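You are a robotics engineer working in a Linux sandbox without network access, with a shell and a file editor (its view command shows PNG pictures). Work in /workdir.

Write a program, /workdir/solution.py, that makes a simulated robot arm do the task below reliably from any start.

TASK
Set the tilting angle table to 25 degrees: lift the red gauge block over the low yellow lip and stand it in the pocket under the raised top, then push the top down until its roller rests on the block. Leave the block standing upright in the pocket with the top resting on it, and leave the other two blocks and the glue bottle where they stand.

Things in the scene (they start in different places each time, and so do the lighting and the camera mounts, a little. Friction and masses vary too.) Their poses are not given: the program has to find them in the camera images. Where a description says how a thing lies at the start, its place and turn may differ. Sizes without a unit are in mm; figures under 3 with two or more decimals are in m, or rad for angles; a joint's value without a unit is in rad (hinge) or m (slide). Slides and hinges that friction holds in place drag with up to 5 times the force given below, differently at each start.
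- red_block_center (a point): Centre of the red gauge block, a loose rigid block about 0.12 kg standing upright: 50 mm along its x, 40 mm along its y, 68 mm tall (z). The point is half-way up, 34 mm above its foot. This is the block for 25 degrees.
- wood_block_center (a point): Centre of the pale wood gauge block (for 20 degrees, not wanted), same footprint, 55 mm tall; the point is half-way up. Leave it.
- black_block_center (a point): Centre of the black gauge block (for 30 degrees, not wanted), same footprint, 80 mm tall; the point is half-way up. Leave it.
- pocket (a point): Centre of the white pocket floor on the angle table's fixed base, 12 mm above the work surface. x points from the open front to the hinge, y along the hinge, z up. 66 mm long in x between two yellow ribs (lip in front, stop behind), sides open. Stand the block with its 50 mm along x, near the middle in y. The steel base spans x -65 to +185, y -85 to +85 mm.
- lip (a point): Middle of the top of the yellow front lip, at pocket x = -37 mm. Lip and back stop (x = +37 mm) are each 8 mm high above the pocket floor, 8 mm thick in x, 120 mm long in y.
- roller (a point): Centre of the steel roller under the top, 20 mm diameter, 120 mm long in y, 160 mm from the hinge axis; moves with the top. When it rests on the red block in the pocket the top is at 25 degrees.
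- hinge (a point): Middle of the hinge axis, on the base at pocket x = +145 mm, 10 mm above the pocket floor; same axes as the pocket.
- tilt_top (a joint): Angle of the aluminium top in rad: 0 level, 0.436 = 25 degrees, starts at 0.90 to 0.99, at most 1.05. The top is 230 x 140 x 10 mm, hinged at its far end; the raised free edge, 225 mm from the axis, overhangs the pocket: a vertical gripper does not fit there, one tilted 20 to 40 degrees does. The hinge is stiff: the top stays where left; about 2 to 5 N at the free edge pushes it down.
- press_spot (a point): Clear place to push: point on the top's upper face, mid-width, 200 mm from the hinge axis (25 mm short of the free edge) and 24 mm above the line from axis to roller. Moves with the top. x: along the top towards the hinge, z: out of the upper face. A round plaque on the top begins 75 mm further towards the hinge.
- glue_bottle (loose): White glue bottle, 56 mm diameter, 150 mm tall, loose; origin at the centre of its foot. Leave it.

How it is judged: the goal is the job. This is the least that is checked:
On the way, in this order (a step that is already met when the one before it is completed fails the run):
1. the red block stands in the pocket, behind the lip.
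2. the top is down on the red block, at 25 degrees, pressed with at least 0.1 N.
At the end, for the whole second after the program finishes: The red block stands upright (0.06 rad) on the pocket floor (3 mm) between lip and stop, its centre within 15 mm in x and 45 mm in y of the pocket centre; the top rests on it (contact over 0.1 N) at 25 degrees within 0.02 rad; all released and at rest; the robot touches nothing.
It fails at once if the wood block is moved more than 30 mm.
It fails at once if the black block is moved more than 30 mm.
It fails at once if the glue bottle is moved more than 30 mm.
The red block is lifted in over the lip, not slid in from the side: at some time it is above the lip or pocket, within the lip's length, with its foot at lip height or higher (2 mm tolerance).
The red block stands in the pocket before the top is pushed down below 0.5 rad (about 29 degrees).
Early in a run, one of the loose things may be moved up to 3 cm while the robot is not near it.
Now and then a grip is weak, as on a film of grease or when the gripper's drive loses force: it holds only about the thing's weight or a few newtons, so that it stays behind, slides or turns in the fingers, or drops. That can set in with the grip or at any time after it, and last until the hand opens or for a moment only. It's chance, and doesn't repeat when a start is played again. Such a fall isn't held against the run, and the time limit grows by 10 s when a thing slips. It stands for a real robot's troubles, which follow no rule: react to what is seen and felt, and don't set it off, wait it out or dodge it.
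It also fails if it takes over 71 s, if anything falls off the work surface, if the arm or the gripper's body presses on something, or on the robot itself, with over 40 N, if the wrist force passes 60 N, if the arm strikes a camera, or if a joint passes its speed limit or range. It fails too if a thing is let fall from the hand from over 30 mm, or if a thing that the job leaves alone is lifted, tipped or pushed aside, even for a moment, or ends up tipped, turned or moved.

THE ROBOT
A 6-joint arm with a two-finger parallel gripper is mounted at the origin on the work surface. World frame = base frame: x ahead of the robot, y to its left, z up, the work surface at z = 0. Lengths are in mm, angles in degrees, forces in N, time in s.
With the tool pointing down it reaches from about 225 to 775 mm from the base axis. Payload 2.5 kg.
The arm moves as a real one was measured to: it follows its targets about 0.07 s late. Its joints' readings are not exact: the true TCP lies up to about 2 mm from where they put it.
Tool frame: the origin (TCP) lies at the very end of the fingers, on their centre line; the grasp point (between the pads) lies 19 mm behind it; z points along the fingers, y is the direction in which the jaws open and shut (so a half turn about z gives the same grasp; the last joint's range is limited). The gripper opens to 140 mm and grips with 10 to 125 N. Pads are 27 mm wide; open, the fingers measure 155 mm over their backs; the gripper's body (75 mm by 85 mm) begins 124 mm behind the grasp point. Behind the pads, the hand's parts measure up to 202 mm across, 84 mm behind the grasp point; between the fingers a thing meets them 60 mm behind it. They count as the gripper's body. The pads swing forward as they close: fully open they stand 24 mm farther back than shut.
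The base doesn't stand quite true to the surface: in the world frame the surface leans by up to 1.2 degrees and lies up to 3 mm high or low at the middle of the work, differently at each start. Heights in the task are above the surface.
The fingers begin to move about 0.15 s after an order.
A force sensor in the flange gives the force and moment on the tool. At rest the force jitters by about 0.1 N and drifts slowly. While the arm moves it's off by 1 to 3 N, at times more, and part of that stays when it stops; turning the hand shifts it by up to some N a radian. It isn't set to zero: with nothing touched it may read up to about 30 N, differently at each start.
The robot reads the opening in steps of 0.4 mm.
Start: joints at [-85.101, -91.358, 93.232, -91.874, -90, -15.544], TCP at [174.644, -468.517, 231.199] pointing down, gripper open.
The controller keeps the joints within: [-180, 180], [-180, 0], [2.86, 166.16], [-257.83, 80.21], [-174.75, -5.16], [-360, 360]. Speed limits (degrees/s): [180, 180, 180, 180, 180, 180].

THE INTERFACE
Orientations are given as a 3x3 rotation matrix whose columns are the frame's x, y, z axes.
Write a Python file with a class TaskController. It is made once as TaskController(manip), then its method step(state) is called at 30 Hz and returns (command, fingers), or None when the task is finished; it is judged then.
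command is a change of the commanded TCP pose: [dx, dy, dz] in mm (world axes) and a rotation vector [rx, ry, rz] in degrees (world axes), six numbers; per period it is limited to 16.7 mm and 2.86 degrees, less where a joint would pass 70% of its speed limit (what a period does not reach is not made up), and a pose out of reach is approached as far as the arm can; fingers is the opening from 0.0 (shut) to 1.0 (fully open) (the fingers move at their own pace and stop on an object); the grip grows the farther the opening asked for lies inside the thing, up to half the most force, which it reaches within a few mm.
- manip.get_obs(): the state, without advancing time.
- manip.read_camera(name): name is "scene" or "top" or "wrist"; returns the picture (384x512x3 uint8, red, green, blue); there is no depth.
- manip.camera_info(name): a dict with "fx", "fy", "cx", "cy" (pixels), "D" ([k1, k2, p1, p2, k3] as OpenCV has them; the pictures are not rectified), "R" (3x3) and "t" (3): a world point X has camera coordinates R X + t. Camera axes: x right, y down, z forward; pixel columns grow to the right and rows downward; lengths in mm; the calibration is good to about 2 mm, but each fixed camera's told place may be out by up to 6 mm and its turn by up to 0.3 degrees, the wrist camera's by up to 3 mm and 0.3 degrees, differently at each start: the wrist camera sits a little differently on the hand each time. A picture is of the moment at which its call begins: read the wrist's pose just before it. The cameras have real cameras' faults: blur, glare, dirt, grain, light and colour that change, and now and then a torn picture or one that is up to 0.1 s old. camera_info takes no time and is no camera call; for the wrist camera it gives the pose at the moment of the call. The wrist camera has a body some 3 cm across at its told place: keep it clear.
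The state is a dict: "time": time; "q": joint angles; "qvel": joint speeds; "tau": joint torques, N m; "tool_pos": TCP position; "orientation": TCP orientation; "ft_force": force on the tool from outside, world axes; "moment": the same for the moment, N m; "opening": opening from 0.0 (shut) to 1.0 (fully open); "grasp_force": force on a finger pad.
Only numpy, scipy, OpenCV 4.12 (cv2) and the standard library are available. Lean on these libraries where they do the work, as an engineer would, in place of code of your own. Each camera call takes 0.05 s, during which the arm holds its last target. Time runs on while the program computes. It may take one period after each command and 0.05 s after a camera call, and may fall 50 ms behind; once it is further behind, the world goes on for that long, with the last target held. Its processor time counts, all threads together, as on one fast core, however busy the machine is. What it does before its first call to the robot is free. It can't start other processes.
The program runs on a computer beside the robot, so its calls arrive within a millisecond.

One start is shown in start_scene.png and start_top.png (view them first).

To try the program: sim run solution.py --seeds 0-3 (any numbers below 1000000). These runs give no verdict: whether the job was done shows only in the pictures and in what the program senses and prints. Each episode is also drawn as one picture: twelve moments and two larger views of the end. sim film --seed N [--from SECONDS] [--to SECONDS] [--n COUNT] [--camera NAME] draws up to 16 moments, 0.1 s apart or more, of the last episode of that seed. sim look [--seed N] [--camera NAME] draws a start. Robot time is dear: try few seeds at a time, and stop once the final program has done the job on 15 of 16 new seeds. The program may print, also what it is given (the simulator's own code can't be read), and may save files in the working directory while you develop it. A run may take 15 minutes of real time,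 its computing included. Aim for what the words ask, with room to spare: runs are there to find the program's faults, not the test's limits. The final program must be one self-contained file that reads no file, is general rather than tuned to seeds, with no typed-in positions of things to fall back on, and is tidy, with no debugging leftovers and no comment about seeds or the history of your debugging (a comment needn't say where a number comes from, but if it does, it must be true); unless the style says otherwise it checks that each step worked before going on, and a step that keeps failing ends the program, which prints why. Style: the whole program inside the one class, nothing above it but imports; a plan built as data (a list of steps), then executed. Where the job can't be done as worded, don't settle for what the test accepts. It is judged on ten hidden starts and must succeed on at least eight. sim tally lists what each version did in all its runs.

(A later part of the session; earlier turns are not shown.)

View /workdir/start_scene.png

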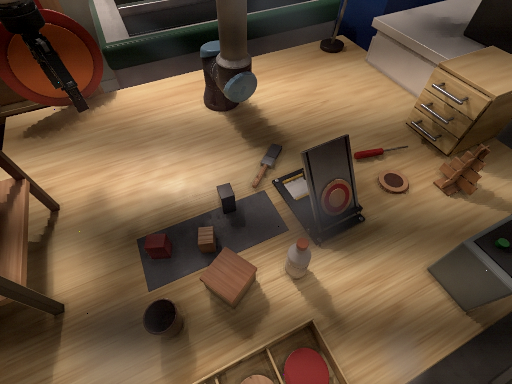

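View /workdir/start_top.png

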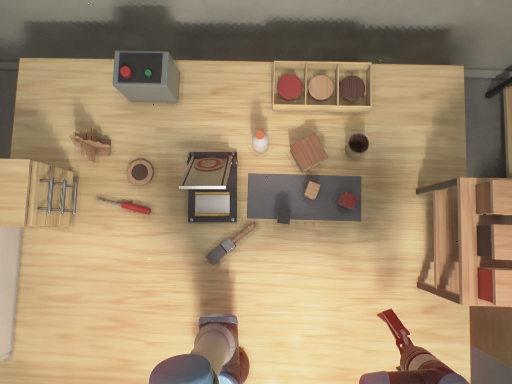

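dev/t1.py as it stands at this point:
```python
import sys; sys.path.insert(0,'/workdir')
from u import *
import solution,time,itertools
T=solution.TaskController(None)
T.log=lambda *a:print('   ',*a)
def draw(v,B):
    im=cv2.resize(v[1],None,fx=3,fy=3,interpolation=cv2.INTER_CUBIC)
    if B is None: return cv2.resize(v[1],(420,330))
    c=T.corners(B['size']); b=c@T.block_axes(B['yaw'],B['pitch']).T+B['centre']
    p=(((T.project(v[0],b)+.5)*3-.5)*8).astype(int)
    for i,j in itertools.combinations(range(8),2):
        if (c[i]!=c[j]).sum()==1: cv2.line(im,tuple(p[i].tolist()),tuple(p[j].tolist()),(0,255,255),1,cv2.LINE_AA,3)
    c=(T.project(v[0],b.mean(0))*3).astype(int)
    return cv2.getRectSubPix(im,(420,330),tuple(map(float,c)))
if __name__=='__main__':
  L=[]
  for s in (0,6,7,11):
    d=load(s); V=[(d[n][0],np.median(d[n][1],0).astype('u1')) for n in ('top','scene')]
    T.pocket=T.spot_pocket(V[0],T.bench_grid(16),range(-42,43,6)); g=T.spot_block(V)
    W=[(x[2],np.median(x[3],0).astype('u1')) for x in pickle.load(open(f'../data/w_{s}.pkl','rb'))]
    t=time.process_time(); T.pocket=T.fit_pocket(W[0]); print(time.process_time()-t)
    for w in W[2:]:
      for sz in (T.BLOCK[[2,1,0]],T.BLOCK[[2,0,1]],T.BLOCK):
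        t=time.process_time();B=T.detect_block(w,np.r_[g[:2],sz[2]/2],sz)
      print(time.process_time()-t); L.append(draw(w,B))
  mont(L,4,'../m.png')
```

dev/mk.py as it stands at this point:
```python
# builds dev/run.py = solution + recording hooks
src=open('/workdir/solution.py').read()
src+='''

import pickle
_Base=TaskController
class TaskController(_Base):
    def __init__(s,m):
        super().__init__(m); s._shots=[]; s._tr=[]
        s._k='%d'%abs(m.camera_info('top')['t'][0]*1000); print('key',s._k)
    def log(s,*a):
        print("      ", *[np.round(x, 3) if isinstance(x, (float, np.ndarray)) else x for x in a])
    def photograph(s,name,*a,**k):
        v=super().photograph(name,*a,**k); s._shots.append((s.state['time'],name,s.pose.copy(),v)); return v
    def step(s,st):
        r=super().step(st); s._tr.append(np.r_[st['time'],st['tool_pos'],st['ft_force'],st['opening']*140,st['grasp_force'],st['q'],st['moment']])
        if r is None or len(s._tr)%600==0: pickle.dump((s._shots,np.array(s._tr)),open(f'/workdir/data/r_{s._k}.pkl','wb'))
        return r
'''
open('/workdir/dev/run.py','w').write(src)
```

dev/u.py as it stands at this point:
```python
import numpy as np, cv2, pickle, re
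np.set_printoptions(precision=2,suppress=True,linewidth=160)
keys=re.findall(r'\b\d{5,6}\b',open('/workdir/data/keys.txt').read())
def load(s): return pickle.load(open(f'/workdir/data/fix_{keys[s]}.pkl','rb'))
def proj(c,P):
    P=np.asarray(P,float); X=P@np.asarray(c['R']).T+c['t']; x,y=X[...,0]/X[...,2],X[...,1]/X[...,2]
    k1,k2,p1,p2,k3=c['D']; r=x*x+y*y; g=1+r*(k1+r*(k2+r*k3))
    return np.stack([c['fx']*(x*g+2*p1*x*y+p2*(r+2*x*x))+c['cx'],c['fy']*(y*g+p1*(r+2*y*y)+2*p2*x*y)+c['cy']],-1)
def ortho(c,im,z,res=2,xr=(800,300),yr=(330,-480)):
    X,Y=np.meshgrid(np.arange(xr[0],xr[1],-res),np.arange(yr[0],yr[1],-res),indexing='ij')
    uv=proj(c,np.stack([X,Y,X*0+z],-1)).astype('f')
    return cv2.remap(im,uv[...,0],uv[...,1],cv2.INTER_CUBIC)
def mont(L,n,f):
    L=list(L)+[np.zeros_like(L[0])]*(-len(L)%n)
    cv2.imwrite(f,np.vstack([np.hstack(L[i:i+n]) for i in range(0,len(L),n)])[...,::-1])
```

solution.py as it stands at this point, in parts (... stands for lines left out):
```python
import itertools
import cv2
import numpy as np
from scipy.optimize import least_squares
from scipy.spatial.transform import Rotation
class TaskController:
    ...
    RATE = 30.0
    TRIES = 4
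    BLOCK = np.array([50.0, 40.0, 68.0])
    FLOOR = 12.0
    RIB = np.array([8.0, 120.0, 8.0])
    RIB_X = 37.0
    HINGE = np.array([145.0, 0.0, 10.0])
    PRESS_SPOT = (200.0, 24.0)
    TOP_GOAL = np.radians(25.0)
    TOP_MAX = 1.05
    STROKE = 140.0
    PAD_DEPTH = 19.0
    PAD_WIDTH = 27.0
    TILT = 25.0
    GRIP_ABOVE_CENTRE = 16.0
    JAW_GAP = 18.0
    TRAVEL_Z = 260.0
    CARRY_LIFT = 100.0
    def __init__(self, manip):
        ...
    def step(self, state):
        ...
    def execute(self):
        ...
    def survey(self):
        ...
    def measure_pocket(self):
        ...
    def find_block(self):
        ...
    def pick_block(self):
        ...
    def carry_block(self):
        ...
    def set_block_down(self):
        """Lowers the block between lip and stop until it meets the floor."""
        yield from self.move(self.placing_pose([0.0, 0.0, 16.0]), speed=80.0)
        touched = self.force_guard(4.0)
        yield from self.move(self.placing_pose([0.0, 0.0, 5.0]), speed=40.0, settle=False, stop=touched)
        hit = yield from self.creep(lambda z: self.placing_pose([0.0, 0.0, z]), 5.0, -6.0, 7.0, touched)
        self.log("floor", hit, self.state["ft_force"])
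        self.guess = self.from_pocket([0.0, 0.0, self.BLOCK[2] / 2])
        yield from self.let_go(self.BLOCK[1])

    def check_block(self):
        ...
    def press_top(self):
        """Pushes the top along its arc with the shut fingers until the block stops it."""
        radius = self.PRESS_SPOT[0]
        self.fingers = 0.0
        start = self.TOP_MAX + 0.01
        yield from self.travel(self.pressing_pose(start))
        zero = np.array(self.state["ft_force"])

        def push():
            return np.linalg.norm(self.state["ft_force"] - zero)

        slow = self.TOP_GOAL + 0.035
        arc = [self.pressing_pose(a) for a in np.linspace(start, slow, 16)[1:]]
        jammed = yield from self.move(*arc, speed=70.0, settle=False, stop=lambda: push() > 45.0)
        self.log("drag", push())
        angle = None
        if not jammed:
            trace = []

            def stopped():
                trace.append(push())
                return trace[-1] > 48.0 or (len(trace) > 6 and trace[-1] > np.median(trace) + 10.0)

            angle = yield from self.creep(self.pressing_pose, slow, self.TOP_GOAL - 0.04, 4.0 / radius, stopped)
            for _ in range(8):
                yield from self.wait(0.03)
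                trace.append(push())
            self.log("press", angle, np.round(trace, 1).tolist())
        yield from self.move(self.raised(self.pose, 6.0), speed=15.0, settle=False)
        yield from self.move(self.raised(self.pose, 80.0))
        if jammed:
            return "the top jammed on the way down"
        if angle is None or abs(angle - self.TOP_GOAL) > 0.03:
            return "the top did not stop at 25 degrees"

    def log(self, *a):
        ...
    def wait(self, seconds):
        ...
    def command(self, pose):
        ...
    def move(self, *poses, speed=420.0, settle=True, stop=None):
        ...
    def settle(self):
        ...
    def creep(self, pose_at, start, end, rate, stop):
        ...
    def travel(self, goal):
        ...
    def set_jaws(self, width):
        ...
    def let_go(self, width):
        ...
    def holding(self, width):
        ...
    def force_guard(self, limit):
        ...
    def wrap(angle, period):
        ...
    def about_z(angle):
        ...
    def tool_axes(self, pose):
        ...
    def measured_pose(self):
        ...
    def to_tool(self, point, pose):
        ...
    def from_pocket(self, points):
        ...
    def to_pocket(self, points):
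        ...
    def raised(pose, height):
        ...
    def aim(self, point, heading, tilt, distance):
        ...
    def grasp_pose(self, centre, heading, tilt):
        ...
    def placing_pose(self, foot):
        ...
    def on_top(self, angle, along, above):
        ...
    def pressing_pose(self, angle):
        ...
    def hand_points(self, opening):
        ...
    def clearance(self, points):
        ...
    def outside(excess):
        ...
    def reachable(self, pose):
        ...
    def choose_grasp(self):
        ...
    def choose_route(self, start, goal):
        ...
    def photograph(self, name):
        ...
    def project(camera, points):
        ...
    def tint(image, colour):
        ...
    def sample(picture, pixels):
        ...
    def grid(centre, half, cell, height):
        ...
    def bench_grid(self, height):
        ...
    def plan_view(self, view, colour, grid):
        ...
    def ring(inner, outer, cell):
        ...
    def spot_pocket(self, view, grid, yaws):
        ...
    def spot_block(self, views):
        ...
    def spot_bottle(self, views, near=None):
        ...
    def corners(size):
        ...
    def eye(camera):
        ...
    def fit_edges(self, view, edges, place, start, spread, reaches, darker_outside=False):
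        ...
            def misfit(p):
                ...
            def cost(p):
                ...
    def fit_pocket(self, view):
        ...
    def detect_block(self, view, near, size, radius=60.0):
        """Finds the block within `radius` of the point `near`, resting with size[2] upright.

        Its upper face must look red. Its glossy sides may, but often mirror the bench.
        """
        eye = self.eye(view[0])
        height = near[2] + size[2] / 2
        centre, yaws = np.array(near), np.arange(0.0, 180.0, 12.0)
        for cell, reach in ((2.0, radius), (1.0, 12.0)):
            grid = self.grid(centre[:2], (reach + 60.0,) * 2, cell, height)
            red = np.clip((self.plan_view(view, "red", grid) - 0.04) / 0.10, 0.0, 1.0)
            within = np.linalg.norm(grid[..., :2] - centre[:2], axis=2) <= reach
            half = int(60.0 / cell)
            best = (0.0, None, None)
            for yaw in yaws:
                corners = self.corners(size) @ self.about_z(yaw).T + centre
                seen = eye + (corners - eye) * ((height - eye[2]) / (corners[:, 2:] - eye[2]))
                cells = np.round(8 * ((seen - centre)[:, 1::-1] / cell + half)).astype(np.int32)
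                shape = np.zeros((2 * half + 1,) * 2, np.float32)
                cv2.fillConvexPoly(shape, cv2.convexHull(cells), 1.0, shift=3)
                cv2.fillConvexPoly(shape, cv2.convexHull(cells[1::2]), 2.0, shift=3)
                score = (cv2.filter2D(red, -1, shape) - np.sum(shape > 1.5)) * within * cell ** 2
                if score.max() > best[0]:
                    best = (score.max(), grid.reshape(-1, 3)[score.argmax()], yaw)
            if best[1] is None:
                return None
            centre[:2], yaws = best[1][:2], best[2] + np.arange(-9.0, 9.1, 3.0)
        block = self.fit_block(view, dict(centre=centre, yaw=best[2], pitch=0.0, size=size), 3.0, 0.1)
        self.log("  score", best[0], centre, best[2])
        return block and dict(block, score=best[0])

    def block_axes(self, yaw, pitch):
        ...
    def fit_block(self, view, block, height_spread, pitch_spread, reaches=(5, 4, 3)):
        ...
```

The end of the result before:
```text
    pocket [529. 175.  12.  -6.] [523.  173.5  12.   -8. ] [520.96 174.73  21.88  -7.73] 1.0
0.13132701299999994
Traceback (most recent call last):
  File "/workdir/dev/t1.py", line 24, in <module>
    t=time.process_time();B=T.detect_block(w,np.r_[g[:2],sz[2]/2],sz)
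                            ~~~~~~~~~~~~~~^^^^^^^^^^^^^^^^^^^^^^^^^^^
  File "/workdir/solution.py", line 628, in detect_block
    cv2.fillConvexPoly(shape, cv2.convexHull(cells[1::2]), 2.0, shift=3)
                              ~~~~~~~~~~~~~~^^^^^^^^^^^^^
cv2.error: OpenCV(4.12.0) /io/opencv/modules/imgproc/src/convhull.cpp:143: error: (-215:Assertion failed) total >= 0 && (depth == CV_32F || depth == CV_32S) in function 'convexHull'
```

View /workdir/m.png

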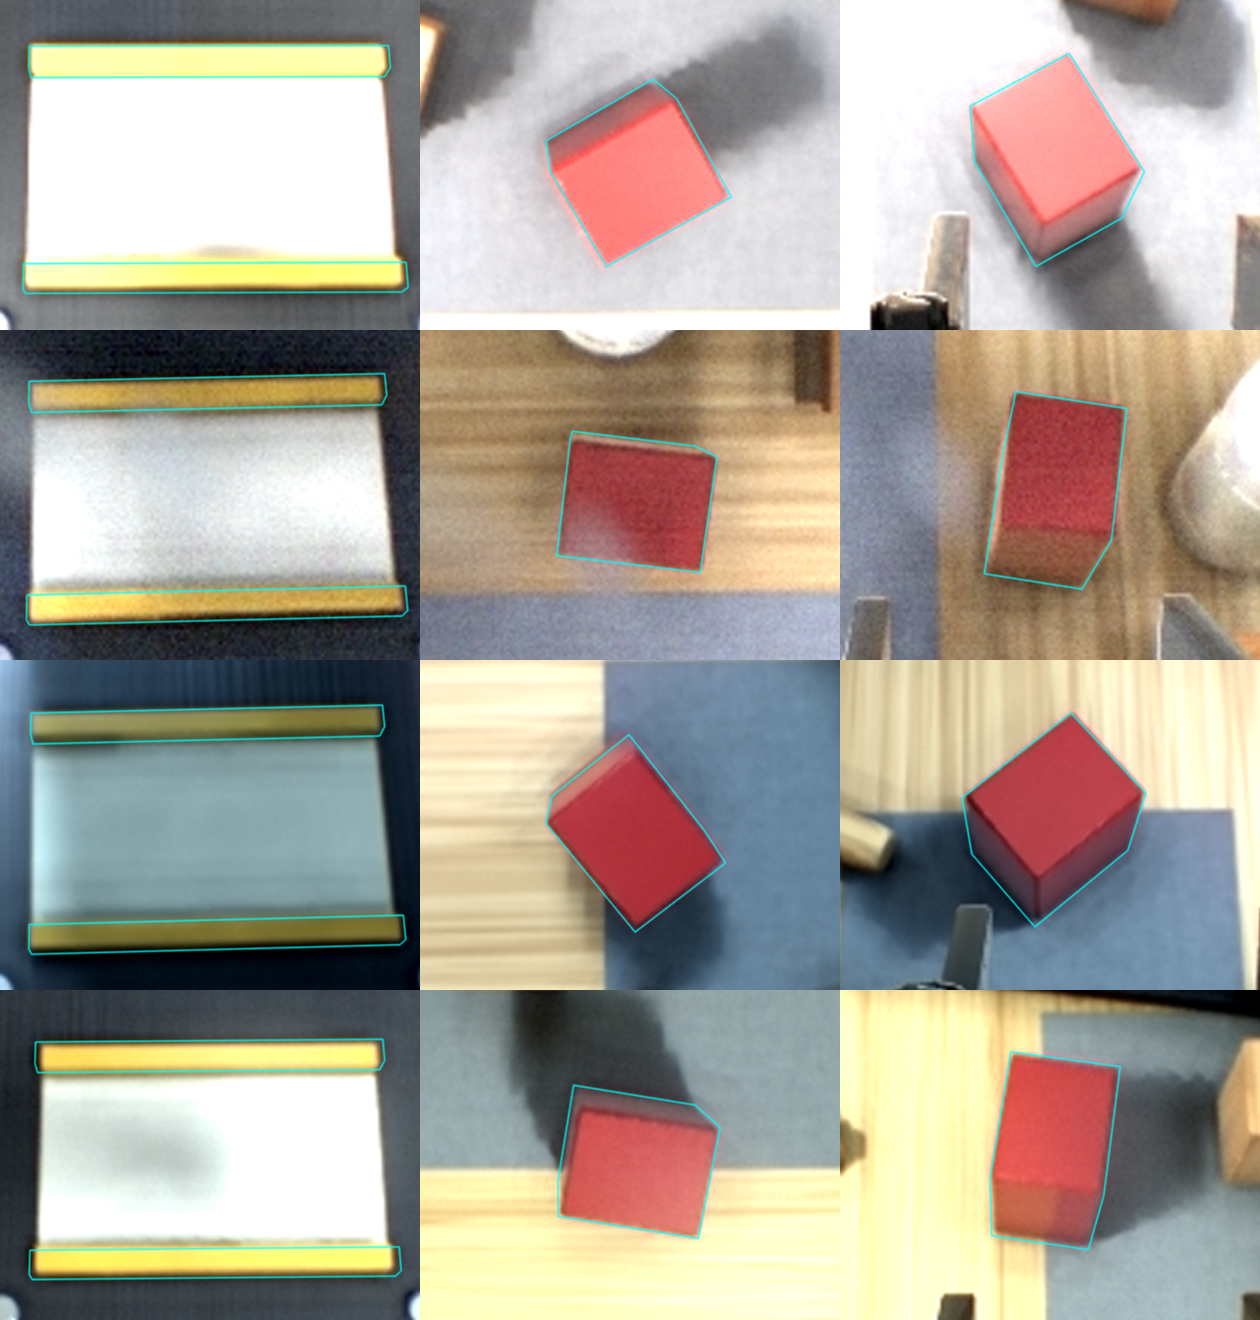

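```bash
cd /workdir; python3 - <<'E'
s=open('solution.py').read()
s=s.replace("cv2.convexHull(cells[1::2])","cv2.convexHull(cells[1::2].copy())")
open('solution.py','w').write(s)
E
cd dev; python3 t1.py
```

```text
    pocket [529. 175.  12.  -6.] [523.  173.5  12.   -8. ] [520.96 174.73  21.88  -7.73] 1.0
0.12729600800000007
    block [68. 40. 50.] [ 568.9  -251.12   26.63  123.97    0.  ] 0.5686274509803921
      score 2043.58740234375 [ 566. -248.   25.] 123.0
    block [68. 50. 40.] [ 567.93 -250.2    18.94  120.1     0.  ] 0.477124183006536
      score 2238.2783203125 [ 565. -245.   20.] 123.0
    block [50. 40. 68.] [ 566.45 -242.13   32.09  120.35    0.  ] 0.910958904109589
      score 2441.93212890625 [ 567. -242.   34.] 120.0
0.05910265899999989
    block [68. 40. 50.] [ 569.97 -238.79   24.17  113.47   -0.  ] 0.5079365079365079
      score 1921.34814453125 [ 572. -244.   25.] 117.0
    block [68. 50. 40.] [ 569.15 -239.81   19.19  118.77   -0.  ] 0.4973544973544973
      score 1982.2919921875 [ 571. -242.   20.] 114.0
    block [50. 40. 68.] [ 569.15 -243.17   31.52  118.82   -0.  ] 0.8095238095238095
      score 2179.59033203125 [ 570. -247.   34.] 120.0
0.059246138000000004
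    pocket [553. 166.  12.   0.] [554.5 167.5  12.    2. ] [553.44 168.04  16.09   1.9 ] 1.0
0.1322470029999998
    block [68. 40. 50.] [ 697.82 -168.78   25.77   82.51   -0.  ] 0.7790697674418605
      score 1467.74462890625 [ 698. -164.   25.] 81.0
    block [68. 50. 40.] [ 694.   -168.07   19.86   79.21    0.  ] 0.574468085106383
      score 1141.1806640625 [ 697. -164.   20.] 72.0
    block [50. 40. 68.] [ 700.42 -160.26   33.66   83.44    0.  ] 0.9861111111111112
      score 1857.692626953125 [ 700. -160.   34.] 84.0
0.04928744699999976
    block [68. 40. 50.] [ 703.19 -164.18   26.59   80.96    0.  ] 0.7253521126760564
      score 2315.07958984375 [ 704. -163.   25.] 84.0
    block [68. 50. 40.] [ 708.6  -158.63   18.96   82.1    -0.01] 0.6506849315068494
      score 2045.6796875 [ 706. -158.   20.] 84.0
    block [50. 40. 68.] [ 702.29 -161.86   32.59   83.99    0.  ] 0.7676056338028169
      score 2334.1767578125 [ 702. -163.   34.] 84.0
0.05311740200000026
    pocket [538. 151.  12.   0.] [539.5 155.5  12.   -2. ] [539.22 155.48  15.2   -2.51] 1.0
0.1317854119999997
    block [68. 40. 50.] [597.76 -56.26  24.84  38.27  -0.  ] 0.5930232558139535
      score 2065.69482421875 [596. -57.  25.] 39.0
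    block [68. 50. 40.] [595.28 -52.04  18.85  38.24  -0.  ] 0.6170212765957447
      score 2046.68701171875 [594. -57.  20.] 39.0
    block [50. 40. 68.] [597.2  -57.53  33.47  39.8   -0.01] 0.9788732394366197
      score 2283.70556640625 [596. -58.  34.] 39.0
0.05982059900000003
    block [68. 40. 50.] [580.9  -65.56  24.6   46.59   0.  ] 0.3915343915343915
      score 2605.99560546875 [582. -66.  25.] 45.0
    block [68. 50. 40.] [580.73 -64.2   19.08  41.49   0.  ] 0.5185185185185185
      score 2895.587890625 [583. -64.  20.] 42.0
    block [50. 40. 68.] [584.5  -65.69  31.13  40.67  -0.01] 0.9523809523809523
      score 2775.0048828125 [584. -68.  34.] 39.0
0.06146182999999983
    pocket [469.  46.  12.  -6.] [472.  49.  12.  -8.] [473.3   48.22   7.31  -7.58] 1.0
0.1297487799999999
    block [68. 40. 50.] [ 505.52 -148.6    26.16   83.09   -0.  ] 0.6797385620915033
      score 1540.89404296875 [ 506. -154.   25.] 81.0
    block [68. 50. 40.] [ 507.05 -151.42   19.01   81.74   -0.  ] 0.723404255319149
      score 1310.833984375 [ 506. -154.   20.] 72.0
    block [50. 40. 68.] [ 506.97 -155.56   33.07   81.05    0.01] 0.9315068493150684
      score 1956.6337890625 [ 509. -156.   34.] 81.0
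0.057131285999999726
    block [68. 40. 50.] [ 502.18 -139.11   25.33   84.7    -0.  ] 0.5845070422535211
      score 2727.92236328125 [ 503. -136.   25.] 81.0
    block [68. 50. 40.] [ 506.97 -131.72   19.42   81.62   -0.01] 0.363013698630137
      score 2462.30126953125 [ 502. -131.   20.] 84.0
    block [50. 40. 68.] [ 502.94 -133.2    31.32   81.69    0.  ] 0.8450704225352113
      score 2534.21826171875 [ 503. -137.   34.] 81.0
0.060038828999999794
```

```bash
cd /workdir; python3 - <<'E'
s=open('solution.py').read()
s=s.replace("""        yield from self.move(self.placing_pose([0.0, 0.0, 5.0]), speed=40.0, settle=False, stop=touched)
""","").replace("5.0, -6.0, 7.0, touched","16.0, -14.0, 10.0, touched")
s=s.replace("self.TOP_GOAL - 0.04,","self.TOP_GOAL - 0.07,").replace("slow = self.TOP_GOAL + 0.035","slow = self.TOP_GOAL + 0.045").replace("> 0.03:\n            return \"the top did","> 0.06:\n            return \"the top did")
open('solution.py','w').write(s)
E
python3 dev/mk.py; sim run dev/run.py --seeds 0,6,7
```

```text
seed 0: ran (31.63 s, 0.47 s of it while the program computed)
  peaks (forces smoothed over 0.04 s; joint_speed as a share of its limit): {'wrist_N': 15.2, 'joint_speed': 0.52}
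  printed:
    key 118696
           bottle [ 703. -101.  144.] 0.083
      0.0 s  survey: ok
           pocket [529. 175.  12.  -6.] [523.  173.5  12.   -8. ] [520.732 174.608  23.144  -7.823] 1.0
      4.9 s  measure pocket: ok
           block [50. 40. 68.] [ 567.435 -239.964   34.172  119.977   -0.   ] 0.917
             score 2072.857 [ 569. -241.   34.] 120.0
           bottle [ 696. -102.  144.] 0.063
      6.5 s  find block: ok
           grasp -60.023 25.0 93.877
           block [50. 40. 68.] [ 5.70147e+02 -2.38988e+02  3.43490e+01  1.18220e+02 -3.00000e-03] 0.887
             score 1109.986 [ 570.435 -239.964   34.172] 120.0
           block [50. 40. 68.] [ 570.685 -240.404   31.374  -61.631   -1.075] 0.819
           grip 38.481 62.91
     11.2 s  pick block: ok
           route [9, 35, 35, 35]
     16.6 s  carry block: ok
           floor -7.0 [-2.667  3.1   -6.479]
     20.9 s  set block down: ok
           block [50. 40. 68.] [ 5.19904e+02  1.74864e+02  5.42280e+01  1.72845e+02 -6.00000e-03] 0.493
             score 1811.29 [520.732 174.608  57.144] 174.0
           placed -0.856 0.142 31.085 180.669
     21.1 s  check block: ok
           drag 3.615
           press 0.412 [3.6, 3.7, 3.7, 4.0, 3.9, 4.0, 4.0, 3.6, 3.7, 3.8, 4.0, 4.0, 4.3, 4.3, 4.0, 4.2, 4.1, 4.2, 4.2, 4.3, 4.3, 4.5, 4.5, 4.5, 4.1, 4.2, 3.9, 4.0, 3.9, 3.8, 3.9, 3.8, 3.9, 3.7, 3.7, 3.9, 3.8, 3.7, 3.6, 3.5, 3.6, 3.6, 3.4, 3.4, 3.4, 3.6, 3.4, 3.4, 3.6, 3.6, 3.8, 3.7, 3.4, 3.6, 3.5, 3.6, 3.6, 3.6, 3.8, 3.5, 3.6, 3.5, 3.6, 3.9, 3.9, 4.0, 4.0, 4.0, 4.0, 4.0, 3.8, 3.8, 3.8, 3.9, 3.9, 3.9, 3.8, 3.9, 3.9, 3.7, 4.0, 4.1, 3.8, 4.0, 4.1, 4.1, 3.7, 3.7, 3.7, 4.4, 5.0, 5.7, 6.3, 6.8, 7.5, 8.0, 8.9, 9.5, 10.3, 11.1, 11.7, 12.8, 13.6, 14.6, 15.4, 15.4, 15.5, 15.3, 15.2, 15.3, 15.3, 15.3]
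     30.3 s  press top: ok
    done: the top rests on the red block
seed 6: ran (10.06 s, 0.47 s of it while the program computed)
  peaks (forces smoothed over 0.04 s; joint_speed as a share of its limit): {'wrist_N': 2.62, 'joint_speed': 0.36}
  printed:
    key 133002
           bottle [ 784. -155.  144.] 0.104
      0.0 s  survey: ok
           pocket [553. 166.  12.   0.] [554.5 167.5  12.    2. ] [552.446 168.377  18.674   1.546] 1.0
      4.9 s  measure pocket: ok
           block [50. 40. 68.] [ 7.01696e+02 -1.59340e+02  3.33090e+01  8.16860e+01 -3.00000e-03] 0.74
             score 2017.972 [ 701. -160.   34.] 84.0
           bottle [ 783.  -154.5  144. ] 0.172
      6.3 s  find block: ok
           grasp 81.686 35.0 1.585
      6.3 s  pick block: there is no room for the hand beside the block
           block [50. 40. 68.] [ 700.566 -159.418   34.331   83.057    0.   ] 0.931
             score 1741.136 [ 700.696 -160.34    34.   ] 84.0
           bottle [ 783.5 -154.   144. ] 0.159
      7.0 s  find block: ok
           grasp 83.057 35.0 1.637
      7.0 s  pick block: there is no room for the hand beside the block
           block [50. 40. 68.] [ 700.626 -159.508   34.128   82.963    0.   ] 0.986
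             score 1780.754 [ 700.566 -160.418   34.   ] 84.0
           bottle [ 784. -155.  144.] 0.154
      7.8 s  find block: ok
           grasp 82.963 35.0 1.352
      7.8 s  pick block: there is no room for the hand beside the block
           block [50. 40. 68.] [ 700.71  -159.514   34.292   82.902    0.   ] 0.972
             score 1783.188 [ 700.626 -159.508   34.   ] 84.0
           bottle [ 783.  -154.5  144. ] 0.162
      8.6 s  find block: ok
           grasp 82.902 35.0 1.07
      8.6 s  pick block: there is no room for the hand beside the block
    giving up: 'pick block' keeps failing (there is no room for the hand beside the block)
seed 7: ran (28.99 s, 0.46 s of it while the program computed)
  peaks (forces smoothed over 0.04 s; joint_speed as a share of its limit): {'wrist_N': 13.9, 'joint_speed': 0.53}
  printed:
    key 115029
           bottle [ 745. -131.  144.] 0.091
      0.0 s  survey: ok
           pocket [538. 151.  12.   0.] [539.5 155.5  12.   -2. ] [537.758 155.576  18.28   -2.498] 1.0
      4.8 s  measure pocket: ok
           block [50. 40. 68.] [583.101 -64.4    33.853  38.553   0.   ] 0.792
             score 2142.17 [583. -65.  34.] 42.0
           bottle [ 745.5 -126.   144. ] 0.149
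      5.7 s  find block: ok
           grasp 38.553 25.0 94.512
           block [50. 40. 68.] [ 5.84303e+02 -6.48700e+01  3.32630e+01  3.85680e+01 -9.00000e-03] 0.81
             score 2363.093 [583.101 -66.4    33.853] 39.0
           block [50. 40. 68.] [ 5.8414e+02 -6.4757e+01  2.9724e+01  3.8424e+01  5.8300e-01] 0.611
           grip 38.481 62.371
     10.5 s  pick block: ok
           route [10, 35, 35, 35]
     14.7 s  carry block: ok
           floor -4.333 [-1.724 -3.691  4.8  ]
     18.7 s  set block down: ok
           block [50. 40. 68.] [ 5.36993e+02  1.56768e+02  5.04480e+01 -4.37500e+00 -9.00000e-03] 0.93
             score 1962.764 [537.758 156.576  52.28 ] -3.0
           placed -0.816 1.157 32.167 -1.877
     18.9 s  check block: ok
           drag 3.607
           press 0.422 [3.6, 3.7, 3.6, 3.4, 3.5, 3.3, 3.3, 3.2, 3.2, 3.2, 3.1, 3.1, 3.3, 3.4, 3.3, 3.4, 3.5, 3.7, 3.5, 3.7, 3.7, 3.6, 3.3, 3.3, 3.4, 3.0, 3.3, 3.2, 3.2, 3.4, 3.6, 3.5, 3.5, 3.5, 3.5, 3.5, 3.3, 3.1, 3.1, 3.1, 3.1, 3.3, 3.3, 3.3, 3.4, 3.5, 3.0, 3.4, 3.5, 3.5, 3.6, 3.4, 3.7, 3.8, 3.7, 3.7, 3.5, 3.4, 3.4, 3.5, 3.5, 3.8, 3.9, 3.8, 3.9, 4.1, 3.9, 4.1, 3.9, 4.1, 4.2, 4.1, 4.0, 4.1, 4.5, 5.2, 5.6, 6.3, 6.7, 7.2, 7.8, 8.6, 9.1, 9.9, 10.4, 11.4, 12.1, 13.1, 13.6, 14.5, 14.7, 14.5, 14.3, 14.2, 14.2, 14.4, 14.4]
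     27.7 s  press top: ok
    done: the top rests on the red block
seed 0 drawn, picture: /workdir/pics/film_24_0.png
seed 6 drawn, picture: /workdir/pics/film_24_6.png
seed 7 drawn, picture: /workdir/pics/film_24_7.png
3 run
```

View /workdir/pics/film_24_0.png

```bash
cd /workdir/dev; cat > shots.py <<'E'
from u import *
import sys
L=[]
for k in sys.argv[1:]:
    S,tr=pickle.load(open(f'../data/r_{k}.pkl','rb'))
    for t,n,p,v in S:
        if n=='wrist':
            im=v[1].copy(); cv2.putText(im,f'{k} {t:.1f}',(5,20),0,.6,(0,255,0),2); L.append(im)
mont(L,4,'../m.png')
E
python3 shots.py 118696 115029
```

View /workdir/m.png

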